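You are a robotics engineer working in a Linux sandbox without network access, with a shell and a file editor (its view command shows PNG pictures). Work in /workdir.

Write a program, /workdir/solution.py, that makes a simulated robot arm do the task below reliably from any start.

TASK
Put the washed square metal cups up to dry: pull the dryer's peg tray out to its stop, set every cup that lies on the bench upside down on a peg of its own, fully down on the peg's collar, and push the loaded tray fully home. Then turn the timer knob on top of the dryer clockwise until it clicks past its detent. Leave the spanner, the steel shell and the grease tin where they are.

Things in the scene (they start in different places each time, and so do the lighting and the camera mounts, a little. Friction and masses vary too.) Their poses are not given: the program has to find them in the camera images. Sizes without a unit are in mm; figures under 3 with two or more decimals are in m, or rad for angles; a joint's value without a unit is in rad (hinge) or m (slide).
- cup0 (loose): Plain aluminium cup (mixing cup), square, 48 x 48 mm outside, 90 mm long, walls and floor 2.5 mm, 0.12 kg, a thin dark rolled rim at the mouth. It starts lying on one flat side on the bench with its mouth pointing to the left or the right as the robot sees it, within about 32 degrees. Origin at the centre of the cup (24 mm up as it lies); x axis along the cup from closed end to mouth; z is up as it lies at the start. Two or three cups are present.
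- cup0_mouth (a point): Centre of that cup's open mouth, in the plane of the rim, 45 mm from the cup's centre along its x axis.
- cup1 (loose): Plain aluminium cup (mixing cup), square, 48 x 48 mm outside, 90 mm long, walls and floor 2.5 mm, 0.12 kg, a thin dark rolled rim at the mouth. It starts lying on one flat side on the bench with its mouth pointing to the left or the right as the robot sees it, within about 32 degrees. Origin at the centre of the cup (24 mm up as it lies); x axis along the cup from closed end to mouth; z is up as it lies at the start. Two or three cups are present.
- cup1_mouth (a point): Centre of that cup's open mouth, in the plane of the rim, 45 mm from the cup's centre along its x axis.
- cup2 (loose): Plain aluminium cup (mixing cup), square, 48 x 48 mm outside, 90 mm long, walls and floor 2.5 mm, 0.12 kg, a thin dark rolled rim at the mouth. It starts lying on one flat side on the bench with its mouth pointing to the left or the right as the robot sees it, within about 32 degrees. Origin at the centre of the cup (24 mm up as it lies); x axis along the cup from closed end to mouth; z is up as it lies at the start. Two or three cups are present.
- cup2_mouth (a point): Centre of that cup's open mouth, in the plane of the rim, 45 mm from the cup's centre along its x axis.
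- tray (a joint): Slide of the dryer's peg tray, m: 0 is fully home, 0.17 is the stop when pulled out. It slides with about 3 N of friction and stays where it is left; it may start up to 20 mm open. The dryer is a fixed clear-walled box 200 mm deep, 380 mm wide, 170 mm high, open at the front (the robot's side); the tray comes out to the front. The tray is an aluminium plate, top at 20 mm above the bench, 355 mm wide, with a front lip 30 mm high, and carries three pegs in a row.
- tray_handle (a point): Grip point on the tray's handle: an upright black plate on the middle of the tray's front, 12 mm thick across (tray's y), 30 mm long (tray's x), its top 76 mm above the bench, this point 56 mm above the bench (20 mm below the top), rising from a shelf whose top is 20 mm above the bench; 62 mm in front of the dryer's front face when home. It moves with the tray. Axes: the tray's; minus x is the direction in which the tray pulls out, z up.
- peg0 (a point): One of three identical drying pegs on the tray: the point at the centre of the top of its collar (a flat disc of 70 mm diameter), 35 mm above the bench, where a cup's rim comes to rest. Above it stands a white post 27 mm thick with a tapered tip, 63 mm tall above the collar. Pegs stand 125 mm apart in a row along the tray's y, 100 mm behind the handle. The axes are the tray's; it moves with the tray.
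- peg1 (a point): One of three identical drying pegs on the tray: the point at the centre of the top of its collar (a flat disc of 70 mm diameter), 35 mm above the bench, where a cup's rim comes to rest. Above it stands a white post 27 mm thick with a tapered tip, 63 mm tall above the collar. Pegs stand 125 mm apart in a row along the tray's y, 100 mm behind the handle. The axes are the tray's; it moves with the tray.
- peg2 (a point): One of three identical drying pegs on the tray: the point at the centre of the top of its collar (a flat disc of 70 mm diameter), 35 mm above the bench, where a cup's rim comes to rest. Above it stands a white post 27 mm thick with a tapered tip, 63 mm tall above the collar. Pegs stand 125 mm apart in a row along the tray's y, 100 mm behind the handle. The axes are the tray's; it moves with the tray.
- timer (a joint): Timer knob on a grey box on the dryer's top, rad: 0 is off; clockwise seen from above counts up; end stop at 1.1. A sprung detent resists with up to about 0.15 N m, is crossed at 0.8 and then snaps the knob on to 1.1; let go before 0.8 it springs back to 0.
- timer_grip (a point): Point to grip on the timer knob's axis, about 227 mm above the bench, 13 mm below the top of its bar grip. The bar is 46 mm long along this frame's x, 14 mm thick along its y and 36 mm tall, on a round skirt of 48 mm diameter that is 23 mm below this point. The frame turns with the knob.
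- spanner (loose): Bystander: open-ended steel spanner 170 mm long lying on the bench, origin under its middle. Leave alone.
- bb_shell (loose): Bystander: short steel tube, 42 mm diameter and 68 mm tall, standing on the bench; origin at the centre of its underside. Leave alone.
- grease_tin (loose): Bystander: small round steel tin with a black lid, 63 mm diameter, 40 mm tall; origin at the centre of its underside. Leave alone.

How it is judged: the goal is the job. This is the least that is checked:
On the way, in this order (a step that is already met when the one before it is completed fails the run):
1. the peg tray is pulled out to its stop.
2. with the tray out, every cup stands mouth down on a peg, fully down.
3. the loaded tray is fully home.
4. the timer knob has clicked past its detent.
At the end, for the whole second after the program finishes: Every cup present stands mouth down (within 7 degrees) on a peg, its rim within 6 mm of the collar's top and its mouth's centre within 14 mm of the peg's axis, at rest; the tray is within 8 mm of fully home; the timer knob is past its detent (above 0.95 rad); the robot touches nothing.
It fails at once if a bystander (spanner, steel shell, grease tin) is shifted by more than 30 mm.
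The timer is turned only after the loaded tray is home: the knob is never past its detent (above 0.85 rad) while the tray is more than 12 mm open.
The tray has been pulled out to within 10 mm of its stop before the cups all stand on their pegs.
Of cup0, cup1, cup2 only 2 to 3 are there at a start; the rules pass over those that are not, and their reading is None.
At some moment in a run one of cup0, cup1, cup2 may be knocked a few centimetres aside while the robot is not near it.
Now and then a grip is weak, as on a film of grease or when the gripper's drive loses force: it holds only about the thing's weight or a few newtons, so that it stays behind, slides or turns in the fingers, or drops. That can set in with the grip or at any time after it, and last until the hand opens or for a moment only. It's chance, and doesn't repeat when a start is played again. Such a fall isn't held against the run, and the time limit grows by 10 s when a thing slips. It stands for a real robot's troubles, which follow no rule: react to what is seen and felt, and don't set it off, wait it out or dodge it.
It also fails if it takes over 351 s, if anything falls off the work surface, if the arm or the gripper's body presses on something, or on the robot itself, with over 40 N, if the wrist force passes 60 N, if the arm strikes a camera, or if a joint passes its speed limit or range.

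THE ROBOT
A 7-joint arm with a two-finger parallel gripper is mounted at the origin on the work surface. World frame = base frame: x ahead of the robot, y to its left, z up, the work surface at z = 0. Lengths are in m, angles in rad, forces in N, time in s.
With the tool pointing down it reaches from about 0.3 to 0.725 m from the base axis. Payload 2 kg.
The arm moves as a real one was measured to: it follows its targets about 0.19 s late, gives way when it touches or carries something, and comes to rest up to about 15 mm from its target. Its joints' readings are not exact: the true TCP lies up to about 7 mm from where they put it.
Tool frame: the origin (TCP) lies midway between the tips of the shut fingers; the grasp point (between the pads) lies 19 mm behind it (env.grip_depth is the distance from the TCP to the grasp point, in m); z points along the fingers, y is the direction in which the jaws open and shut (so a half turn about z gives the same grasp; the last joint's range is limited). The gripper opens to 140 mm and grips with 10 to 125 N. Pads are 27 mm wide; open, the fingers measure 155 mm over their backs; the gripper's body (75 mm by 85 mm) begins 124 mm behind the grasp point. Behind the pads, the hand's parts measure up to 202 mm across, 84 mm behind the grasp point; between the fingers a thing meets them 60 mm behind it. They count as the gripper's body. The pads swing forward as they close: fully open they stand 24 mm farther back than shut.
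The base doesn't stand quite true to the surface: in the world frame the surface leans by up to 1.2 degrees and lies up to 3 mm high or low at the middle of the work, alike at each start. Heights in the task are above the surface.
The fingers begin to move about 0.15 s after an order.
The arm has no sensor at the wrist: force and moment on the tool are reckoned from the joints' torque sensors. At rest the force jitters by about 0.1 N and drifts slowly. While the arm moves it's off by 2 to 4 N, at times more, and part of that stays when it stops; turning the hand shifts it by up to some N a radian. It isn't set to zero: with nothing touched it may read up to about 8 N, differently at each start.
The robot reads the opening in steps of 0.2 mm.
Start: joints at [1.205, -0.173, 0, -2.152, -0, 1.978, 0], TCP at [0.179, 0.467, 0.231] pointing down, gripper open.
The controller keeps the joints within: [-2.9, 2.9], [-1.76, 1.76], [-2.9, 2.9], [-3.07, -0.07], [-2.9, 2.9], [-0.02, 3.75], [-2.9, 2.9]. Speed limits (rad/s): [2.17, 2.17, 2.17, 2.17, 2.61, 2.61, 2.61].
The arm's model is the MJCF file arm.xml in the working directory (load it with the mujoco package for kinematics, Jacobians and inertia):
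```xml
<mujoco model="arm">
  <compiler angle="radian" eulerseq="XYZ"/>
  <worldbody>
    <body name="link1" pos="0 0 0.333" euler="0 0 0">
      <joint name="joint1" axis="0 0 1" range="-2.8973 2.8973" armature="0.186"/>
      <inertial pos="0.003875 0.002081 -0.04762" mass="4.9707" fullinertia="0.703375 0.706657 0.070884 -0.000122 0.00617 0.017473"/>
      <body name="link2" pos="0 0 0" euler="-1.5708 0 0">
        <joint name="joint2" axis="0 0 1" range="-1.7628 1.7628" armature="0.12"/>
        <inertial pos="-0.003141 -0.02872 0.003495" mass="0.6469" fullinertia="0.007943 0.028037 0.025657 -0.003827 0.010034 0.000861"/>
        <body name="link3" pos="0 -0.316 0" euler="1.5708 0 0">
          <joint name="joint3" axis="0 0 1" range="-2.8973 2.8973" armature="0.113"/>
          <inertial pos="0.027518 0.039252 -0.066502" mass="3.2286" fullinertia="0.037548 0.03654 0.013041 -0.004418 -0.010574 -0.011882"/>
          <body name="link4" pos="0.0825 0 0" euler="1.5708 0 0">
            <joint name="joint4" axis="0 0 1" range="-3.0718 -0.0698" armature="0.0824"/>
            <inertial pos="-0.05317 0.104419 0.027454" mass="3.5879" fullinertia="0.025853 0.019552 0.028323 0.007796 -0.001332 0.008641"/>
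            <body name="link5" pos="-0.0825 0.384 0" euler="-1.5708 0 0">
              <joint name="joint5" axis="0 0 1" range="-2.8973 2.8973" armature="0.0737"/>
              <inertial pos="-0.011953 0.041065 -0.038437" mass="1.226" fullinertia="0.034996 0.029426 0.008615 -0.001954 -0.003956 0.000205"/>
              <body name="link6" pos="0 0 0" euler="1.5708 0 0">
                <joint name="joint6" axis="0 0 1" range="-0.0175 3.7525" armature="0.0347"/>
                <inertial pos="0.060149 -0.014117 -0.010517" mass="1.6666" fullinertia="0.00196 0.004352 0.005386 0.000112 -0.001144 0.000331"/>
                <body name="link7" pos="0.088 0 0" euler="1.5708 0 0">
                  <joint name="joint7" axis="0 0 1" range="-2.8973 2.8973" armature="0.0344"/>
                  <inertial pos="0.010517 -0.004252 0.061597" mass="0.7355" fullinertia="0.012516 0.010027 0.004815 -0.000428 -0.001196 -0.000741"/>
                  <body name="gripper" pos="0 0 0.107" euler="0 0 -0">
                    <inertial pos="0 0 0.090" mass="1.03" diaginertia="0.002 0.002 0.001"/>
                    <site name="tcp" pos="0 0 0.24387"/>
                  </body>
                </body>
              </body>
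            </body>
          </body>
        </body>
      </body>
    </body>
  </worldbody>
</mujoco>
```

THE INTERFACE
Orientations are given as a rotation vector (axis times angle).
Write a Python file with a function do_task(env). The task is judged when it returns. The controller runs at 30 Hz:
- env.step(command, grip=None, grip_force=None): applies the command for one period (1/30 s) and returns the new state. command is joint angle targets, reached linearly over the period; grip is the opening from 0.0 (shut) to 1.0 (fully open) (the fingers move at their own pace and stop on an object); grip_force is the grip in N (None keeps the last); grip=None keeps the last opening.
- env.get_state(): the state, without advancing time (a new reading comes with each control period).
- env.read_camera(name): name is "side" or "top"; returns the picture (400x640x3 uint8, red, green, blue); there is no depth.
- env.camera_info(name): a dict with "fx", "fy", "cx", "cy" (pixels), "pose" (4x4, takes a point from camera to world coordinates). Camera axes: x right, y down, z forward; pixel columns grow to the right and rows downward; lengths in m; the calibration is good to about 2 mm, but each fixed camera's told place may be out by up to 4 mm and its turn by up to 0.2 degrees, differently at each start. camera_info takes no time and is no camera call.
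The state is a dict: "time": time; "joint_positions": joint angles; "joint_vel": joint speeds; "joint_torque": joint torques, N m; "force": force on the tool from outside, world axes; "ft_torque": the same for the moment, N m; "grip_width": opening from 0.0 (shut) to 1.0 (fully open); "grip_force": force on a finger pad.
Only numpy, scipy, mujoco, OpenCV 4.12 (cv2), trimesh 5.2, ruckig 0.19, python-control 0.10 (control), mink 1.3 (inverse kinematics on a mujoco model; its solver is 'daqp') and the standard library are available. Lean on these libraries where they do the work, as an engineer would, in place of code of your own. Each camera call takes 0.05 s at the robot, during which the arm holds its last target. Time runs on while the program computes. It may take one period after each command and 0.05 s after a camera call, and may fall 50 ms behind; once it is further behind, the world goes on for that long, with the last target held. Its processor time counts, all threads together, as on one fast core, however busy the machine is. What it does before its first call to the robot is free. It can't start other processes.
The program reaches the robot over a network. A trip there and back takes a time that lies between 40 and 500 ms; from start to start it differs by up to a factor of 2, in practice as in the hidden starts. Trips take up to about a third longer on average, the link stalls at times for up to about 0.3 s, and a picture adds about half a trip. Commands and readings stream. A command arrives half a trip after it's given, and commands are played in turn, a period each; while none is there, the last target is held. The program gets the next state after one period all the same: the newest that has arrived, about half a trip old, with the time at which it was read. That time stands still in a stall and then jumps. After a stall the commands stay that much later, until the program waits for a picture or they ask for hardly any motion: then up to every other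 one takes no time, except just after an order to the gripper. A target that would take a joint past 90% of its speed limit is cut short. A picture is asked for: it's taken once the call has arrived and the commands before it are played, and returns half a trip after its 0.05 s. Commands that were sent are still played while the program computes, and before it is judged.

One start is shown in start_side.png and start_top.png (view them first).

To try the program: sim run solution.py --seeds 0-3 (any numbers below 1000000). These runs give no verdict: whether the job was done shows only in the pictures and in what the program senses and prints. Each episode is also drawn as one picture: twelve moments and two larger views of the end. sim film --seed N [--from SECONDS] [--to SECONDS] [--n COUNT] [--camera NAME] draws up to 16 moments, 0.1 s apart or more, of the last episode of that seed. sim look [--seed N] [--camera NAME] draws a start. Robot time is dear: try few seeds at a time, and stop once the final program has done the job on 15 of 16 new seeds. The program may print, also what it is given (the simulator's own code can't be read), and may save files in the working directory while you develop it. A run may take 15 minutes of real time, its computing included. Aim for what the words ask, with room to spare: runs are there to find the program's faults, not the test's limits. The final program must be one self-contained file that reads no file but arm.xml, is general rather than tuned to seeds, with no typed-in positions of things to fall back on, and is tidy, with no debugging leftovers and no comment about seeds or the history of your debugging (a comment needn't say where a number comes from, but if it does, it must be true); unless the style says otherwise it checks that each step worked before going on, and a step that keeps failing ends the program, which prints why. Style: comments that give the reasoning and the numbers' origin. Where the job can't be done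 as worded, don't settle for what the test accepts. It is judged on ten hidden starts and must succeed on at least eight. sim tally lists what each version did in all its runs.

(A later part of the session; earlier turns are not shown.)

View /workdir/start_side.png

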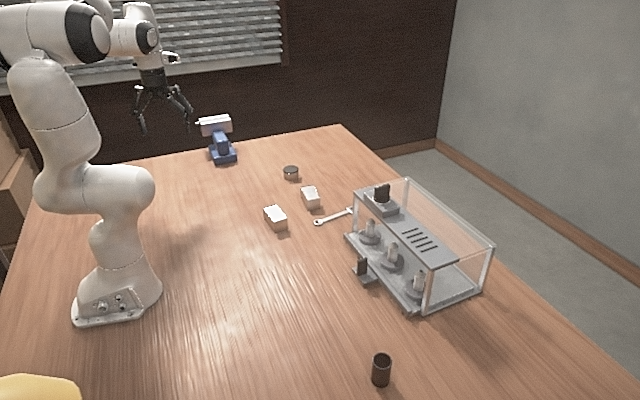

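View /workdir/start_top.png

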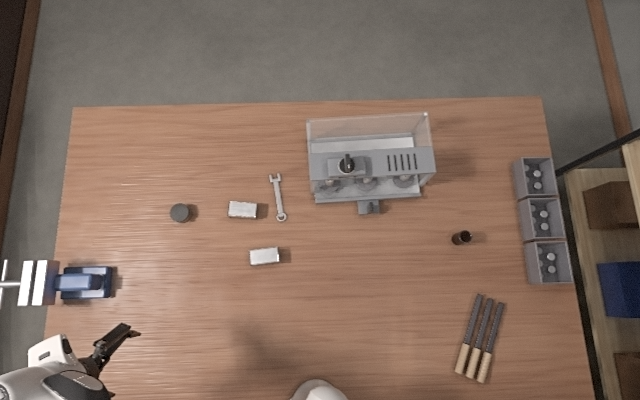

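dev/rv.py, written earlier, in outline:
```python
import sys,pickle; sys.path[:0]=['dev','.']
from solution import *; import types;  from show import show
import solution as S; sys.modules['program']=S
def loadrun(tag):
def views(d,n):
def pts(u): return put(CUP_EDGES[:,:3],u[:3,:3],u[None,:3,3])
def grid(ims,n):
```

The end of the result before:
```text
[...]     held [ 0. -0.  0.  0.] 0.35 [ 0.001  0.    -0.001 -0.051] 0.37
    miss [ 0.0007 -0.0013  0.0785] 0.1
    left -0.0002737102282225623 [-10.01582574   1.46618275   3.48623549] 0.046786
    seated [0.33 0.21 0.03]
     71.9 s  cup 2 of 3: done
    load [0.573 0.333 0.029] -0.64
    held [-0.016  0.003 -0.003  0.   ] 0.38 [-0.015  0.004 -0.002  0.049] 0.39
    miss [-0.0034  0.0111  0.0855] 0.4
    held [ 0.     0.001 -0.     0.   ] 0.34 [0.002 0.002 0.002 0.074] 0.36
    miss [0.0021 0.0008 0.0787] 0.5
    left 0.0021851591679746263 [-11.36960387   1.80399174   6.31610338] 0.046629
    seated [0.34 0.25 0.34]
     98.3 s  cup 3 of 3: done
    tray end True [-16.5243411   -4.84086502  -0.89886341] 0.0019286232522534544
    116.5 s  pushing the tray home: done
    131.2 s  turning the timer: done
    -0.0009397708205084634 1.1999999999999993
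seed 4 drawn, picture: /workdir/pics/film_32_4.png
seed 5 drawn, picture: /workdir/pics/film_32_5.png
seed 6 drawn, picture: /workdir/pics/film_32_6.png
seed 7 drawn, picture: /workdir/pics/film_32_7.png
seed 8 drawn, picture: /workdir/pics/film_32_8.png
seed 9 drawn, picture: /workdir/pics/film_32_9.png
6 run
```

```bash
cd /workdir; cat > dev/t7.py <<'E'
import sys,time; sys.path[:0]=['dev','.']
from rv import *
ims=[]
for tag,idx in (('46722',(3,4,5,6)),('30859',(4,5,6))):
    d=loadrun(tag); i=-1
    for name,n,a,k,r in d['calls']:
        if name=='find_held_cup':
            i+=1
            if i not in idx: continue
            V,fr=views(d,n); print(a[0][:3,3],r[0][:3,3],d['pics'][n-1][2]['time'])
            ims.append(np.hstack([show(v,f,P,a[0][:3,3],w=46,h=70,f=5) for v,f in zip(V,fr) for P in ([],[pts(r[0]),a[0][:3,3]])]))
grid(ims,2)
E
python dev/t7.py; python dev/rv.py 27201 97.5 104 2 | awk '{print $1,$(NF-1),$NF}' | paste - - - - ; python dev/rv.py 46722 82 88 6
```

View /workdir/pics/z.png

```text
[ 0.545 -0.013  0.186] [ 0.543 -0.006  0.161] 81.4
[ 0.546 -0.03   0.182] [ 0.542 -0.034  0.165] 85.0417
[ 0.547 -0.019  0.178] [ 0.548 -0.007  0.147] 88.15
[ 0.542 -0.035  0.188] [ 0.538 -0.039  0.172] 91.1833
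[ 0.54  -0.005  0.19 ] [ 0.535 -0.003  0.168] 84.825
[ 0.543 -0.017  0.181] [0.544 0.001 0.154] 88.7
[ 0.539 -0.031  0.186] [ 0.534 -0.028  0.165] 92.6083
97.53 54.9 0.0	97.59 54.9 0.0	97.66 54.9 0.0	97.70 54.9 0.0
97.79 54.9 0.0	97.85 54.9 0.0	97.92 54.9 0.0	97.98 54.9 0.0
98.05 54.9 0.0	98.05 54.9 0.0	98.05 54.9 0.0	98.24 54.9 0.0
98.32 54.9 0.0	98.38 54.9 0.0	98.46 54.9 0.0	98.52 54.9 0.0
98.58 54.9 0.0	98.65 54.9 0.0	98.72 54.9 0.0	98.79 54.9 0.0
98.86 54.9 0.0	98.92 54.9 0.0	98.99 54.9 0.0	99.04 54.9 0.0
99.11 54.9 0.0	99.18 54.9 0.0	99.26 54.9 0.0	99.33 54.9 0.0
99.39 54.9 0.0	99.44 54.9 0.0	99.53 54.9 0.0	99.59 54.9 0.0
99.66 54.9 0.0	99.72 54.9 0.0	99.79 54.9 0.0	99.85 54.9 0.0
99.92 54.9 0.0	99.99 54.9 0.0	100.06 54.9 0.0	100.11 54.9 0.0
100.19 54.9 0.0	100.26 54.9 0.0	100.31 54.9 0.0	100.38 54.9 0.0
100.45 54.9 0.0	100.51 54.2 0.0	100.59 34.7 0.0	100.65 20.1 0.0
100.65 20.1 0.0	100.65 20.1 0.0	100.65 20.1 0.0	100.92 10.4 50.4
100.99 10.4 50.4	101.06 10.4 50.4	101.11 10.4 50.4	101.19 10.4 50.4
101.25 10.4 50.4	101.33 10.4 50.4	101.37 10.4 50.4	101.46 10.4 50.4
101.51 10.4 50.4	101.59 10.4 50.4	101.66 10.4 50.4	101.72 10.4 50.4
101.78 10.4 50.4	101.85 10.4 50.4	101.92 10.4 50.4	101.99 18.2 0.0
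102.06 34.9 0.0	102.12 51.5 0.0	102.19 54.9 0.0	102.26 54.9 0.0
102.32 54.9 0.0	102.39 54.9 0.0	102.45 54.9 0.0	102.53 54.9 0.0
102.59 54.9 0.0	102.65 54.9 0.0	102.72 54.9 0.0	102.79 54.9 0.0
102.86 54.9 0.0	102.92 54.9 0.0	102.98 54.9 0.0	103.06 54.9 0.0
103.12 54.9 0.0	103.17 54.9 0.0	103.25 54.9 0.0	103.33 54.9 0.0
103.39 54.9 0.0	103.46 54.9 0.0	103.52 54.9 0.0	103.58 54.9 0.0
103.65 54.9 0.0	103.72 54.9 0.0	103.78 54.9 0.0	103.85 54.9 0.0
103.87 54.9 0.0	103.87 54.9 0.0		
82.13 [543.6 -14.2 184.8] [-1.  10.7  0.2] [-0.1 -0.1  0.2] [ 5.1 -5.3  0.2] [ 0.06 -1.79 -0.22] 46.8 52.1
82.33 [543.5 -21.5 182.5] [-1.6  8.  -1.7] [-0.2 -0.  -0.2] [ 5.1 -3.8 -2.1] [ 0.91 -1.49  0.09] 46.8 52.1
82.54 [545.5 -31.3 181.2] [ 0.4 -1.6 -2.9] [-0.1 -0.1 -0.3] [ 3.4 -2.2 -1.7] [ 1.38 -1.01  0.17] 46.8 52.1
82.74 [545.9 -33.8 181.9] [ 0.8 -4.1 -2.2] [-0.  -0.  -0.2] [ 3.6 -3.1 -3.2] [ 1.21 -0.91 -0.01] 46.8 52.1
82.93 [546.  -33.7 182.4] [ 0.9 -4.  -1.7] [ 0.1 -0.  -0.1] [ 3.5 -3.3 -2.6] [ 1.16 -0.86 -0.03] 46.8 52.1
83.14 [546.1 -33.2 182.4] [ 1.  -3.5 -1.7] [ 0.1 -0.  -0. ] [ 3.4 -2.9 -2.1] [ 1.21 -0.89  0.01] 46.8 52.1
83.33 [546.1 -31.8 182.3] [ 1.  -2.2 -1.7] [ 0.1 -0.   0.1] [ 2.4 -4.6 -1.7] [ 0.6  -0.66 -0.42] 46.8 52.1
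83.54 [546.2 -30.4 182.3] [ 1.1 -0.7 -1.8] [ 0.1 -0.   0.3] [ 3.1 -5.9 -0.9] [ 0.14 -1.01 -0.5 ] 46.8 52.1
83.73 [546.2 -30.1 182.3] [ 1.1 -0.5 -1.8] [ 0.1 -0.   0.3] [ 4.1 -5.1 -1.2] [ 0.43 -1.23 -0.25] 46.8 52.1
83.94 [546.2 -30.2 182.3] [ 1.1 -0.5 -1.8] [0.1 0.  0.3] [ 4.  -5.  -1.3] [ 0.44 -1.26 -0.24] 46.8 52.1
85.63 [546.2 -30.1 182.2] [ 0.9 -1.7 -0.9] [0.1 0.  0.3] [ 4.1 -4.9 -1. ] [ 0.38 -1.35 -0.23] 46.8 52.1
85.84 [546.2 -30.  182.2] [ 0.1 -7.   3.1] [ 0.1 -0.   0.3] [ 4.5 -5.3 -1.4] [ 0.37 -1.38 -0.21] 46.8 52.1
86.04 [546.1 -27.8 181.8] [-0.7 -8.8  5.6] [ 0.1 -0.2  0.3] [ 5.7 -5.7 -1.7] [ 0.33 -1.64 -0.11] 46.8 52.1
86.24 [543.9 -23.3 179.4] [-2.8 -4.6  3.3] [ 0.1 -0.1  0.2] [ 5.7 -5.6 -2.1] [ 0.33 -1.7  -0.11] 46.8 52.1
86.42 [543.1 -21.  177. ] [-3.7 -2.3  0.9] [-0.1  0.   0.1] [ 5.  -6.2 -0.6] [-0.12 -1.71 -0.34] 46.8 52.1
86.64 [543.8 -21.1 177.1] [-3.  -2.3  1.1] [-0.2  0.1  0.1] [ 4.4 -5.3 -1.3] [ 0.37 -1.41 -0.21] 46.8 52.1
86.83 [545.5 -20.5 178.2] [-1.3 -1.7  2.1] [-0.2 -0.1  0. ] [ 2.7 -5.4 -2.6] [ 0.53 -0.6  -0.48] 46.8 52.1
```

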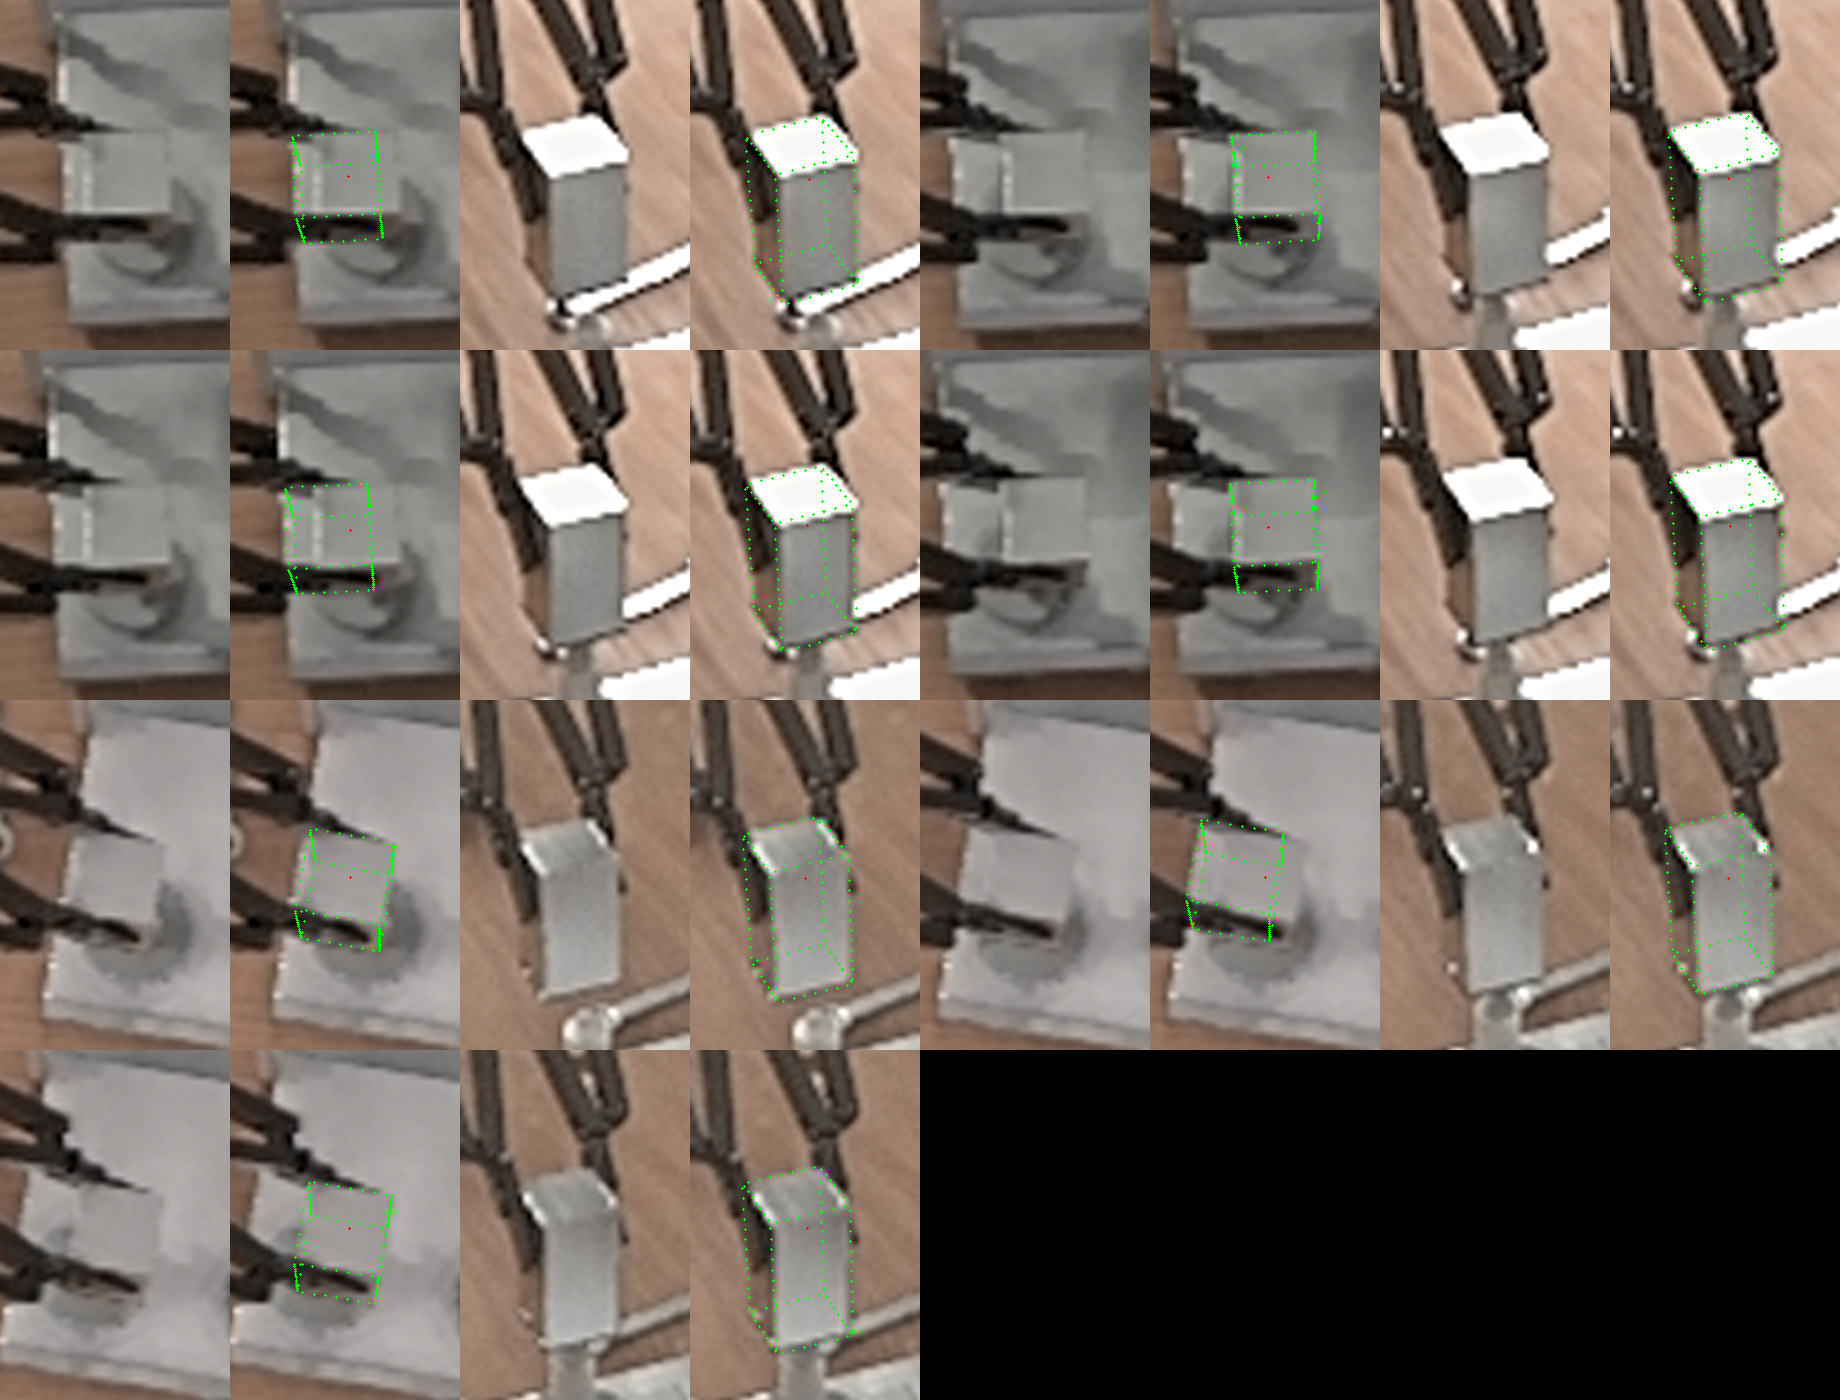

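```bash
cd /workdir; python - <<'E'
s=open('dev/t5.py').read()
a=s.index('        sm=np');
s=s[:a]+'''        sm=np.random.default_rng(0).uniform(-1,1,(2500,4))*[.03,.007,.025,0]
        x0,v0=best_of(score,sm,[.003,.002,.003,0],3)
        out.append((g,*x0[:3],v0))
    o=np.array(out); sp=np.array([np.linalg.norm(np.ptp(o[o[:,0]==g][:,1:4],axis=0)) for g in sorted(set(o[:,0]))])*1e3
    return 'groups>6mm %d, >10mm %d of %d, median %.1f | x mean %.1f sd %.1f min %.0f | score min %.2f'%((sp>6).sum(),(sp>10).sum(),len(sp),np.median(sp),o[:,1].mean()*1e3,o[:,1].std()*1e3,o[:,1].min()*1e3,o[:,4].min())
V=[(s,c,n) for s in(.08,.03,.012) for c in(.4,) for n in(0,.6,1)]+[(.03,0,.6),(.03,.8,.6),(.03,.8,1),(.012,1,.6),(.08,1.2,.6)]
for v,r in zip(V,Pool(4).map(trial,V)): print(v,r)
'''
open('dev/t5.py','w').write(s)
E
OMP_NUM_THREADS=1 python dev/t5.py 57260 08418 53903 86482 63566 46722 27201 30859 67055 37736
```

```text
(0.08, 0.4, 0) groups>6mm 7, >10mm 7 of 33, median 3.2 | x mean -14.0 sd 6.9 min -33 | score min 0.24
(0.08, 0.4, 0.6) groups>6mm 7, >10mm 7 of 33, median 2.9 | x mean -13.3 sd 5.9 min -31 | score min 0.20
(0.08, 0.4, 1) groups>6mm 5, >10mm 5 of 33, median 3.1 | x mean -12.5 sd 5.1 min -27 | score min 0.18
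(0.03, 0.4, 0) groups>6mm 7, >10mm 7 of 33, median 3.9 | x mean -13.3 sd 6.6 min -31 | score min 0.38
(0.03, 0.4, 0.6) groups>6mm 3, >10mm 3 of 33, median 3.2 | x mean -11.8 sd 5.0 min -23 | score min 0.31
(0.03, 0.4, 1) groups>6mm 5, >10mm 2 of 33, median 3.5 | x mean -11.6 sd 5.0 min -28 | score min 0.27
(0.012, 0.4, 0) groups>6mm 4, >10mm 3 of 33, median 3.8 | x mean -11.6 sd 5.3 min -24 | score min 0.49
(0.012, 0.4, 0.6) groups>6mm 4, >10mm 1 of 33, median 4.0 | x mean -11.1 sd 4.8 min -24 | score min 0.39
(0.012, 0.4, 1) groups>6mm 9, >10mm 2 of 33, median 4.4 | x mean -11.1 sd 5.0 min -28 | score min 0.33
(0.03, 0, 0.6) groups>6mm 7, >10mm 7 of 33, median 3.8 | x mean -13.4 sd 6.4 min -31 | score min 0.41
(0.03, 0.8, 0.6) groups>6mm 2, >10mm 1 of 33, median 2.9 | x mean -11.3 sd 4.9 min -24 | score min 0.21
(0.03, 0.8, 1) groups>6mm 3, >10mm 0 of 33, median 3.5 | x mean -11.3 sd 4.5 min -24 | score min 0.17
(0.012, 1, 0.6) groups>6mm 2, >10mm 0 of 33, median 4.1 | x mean -11.1 sd 4.8 min -25 | score min 0.24
(0.08, 1.2, 0.6) groups>6mm 2, >10mm 1 of 33, median 2.4 | x mean -11.5 sd 4.6 min -24 | score min 0.01
```

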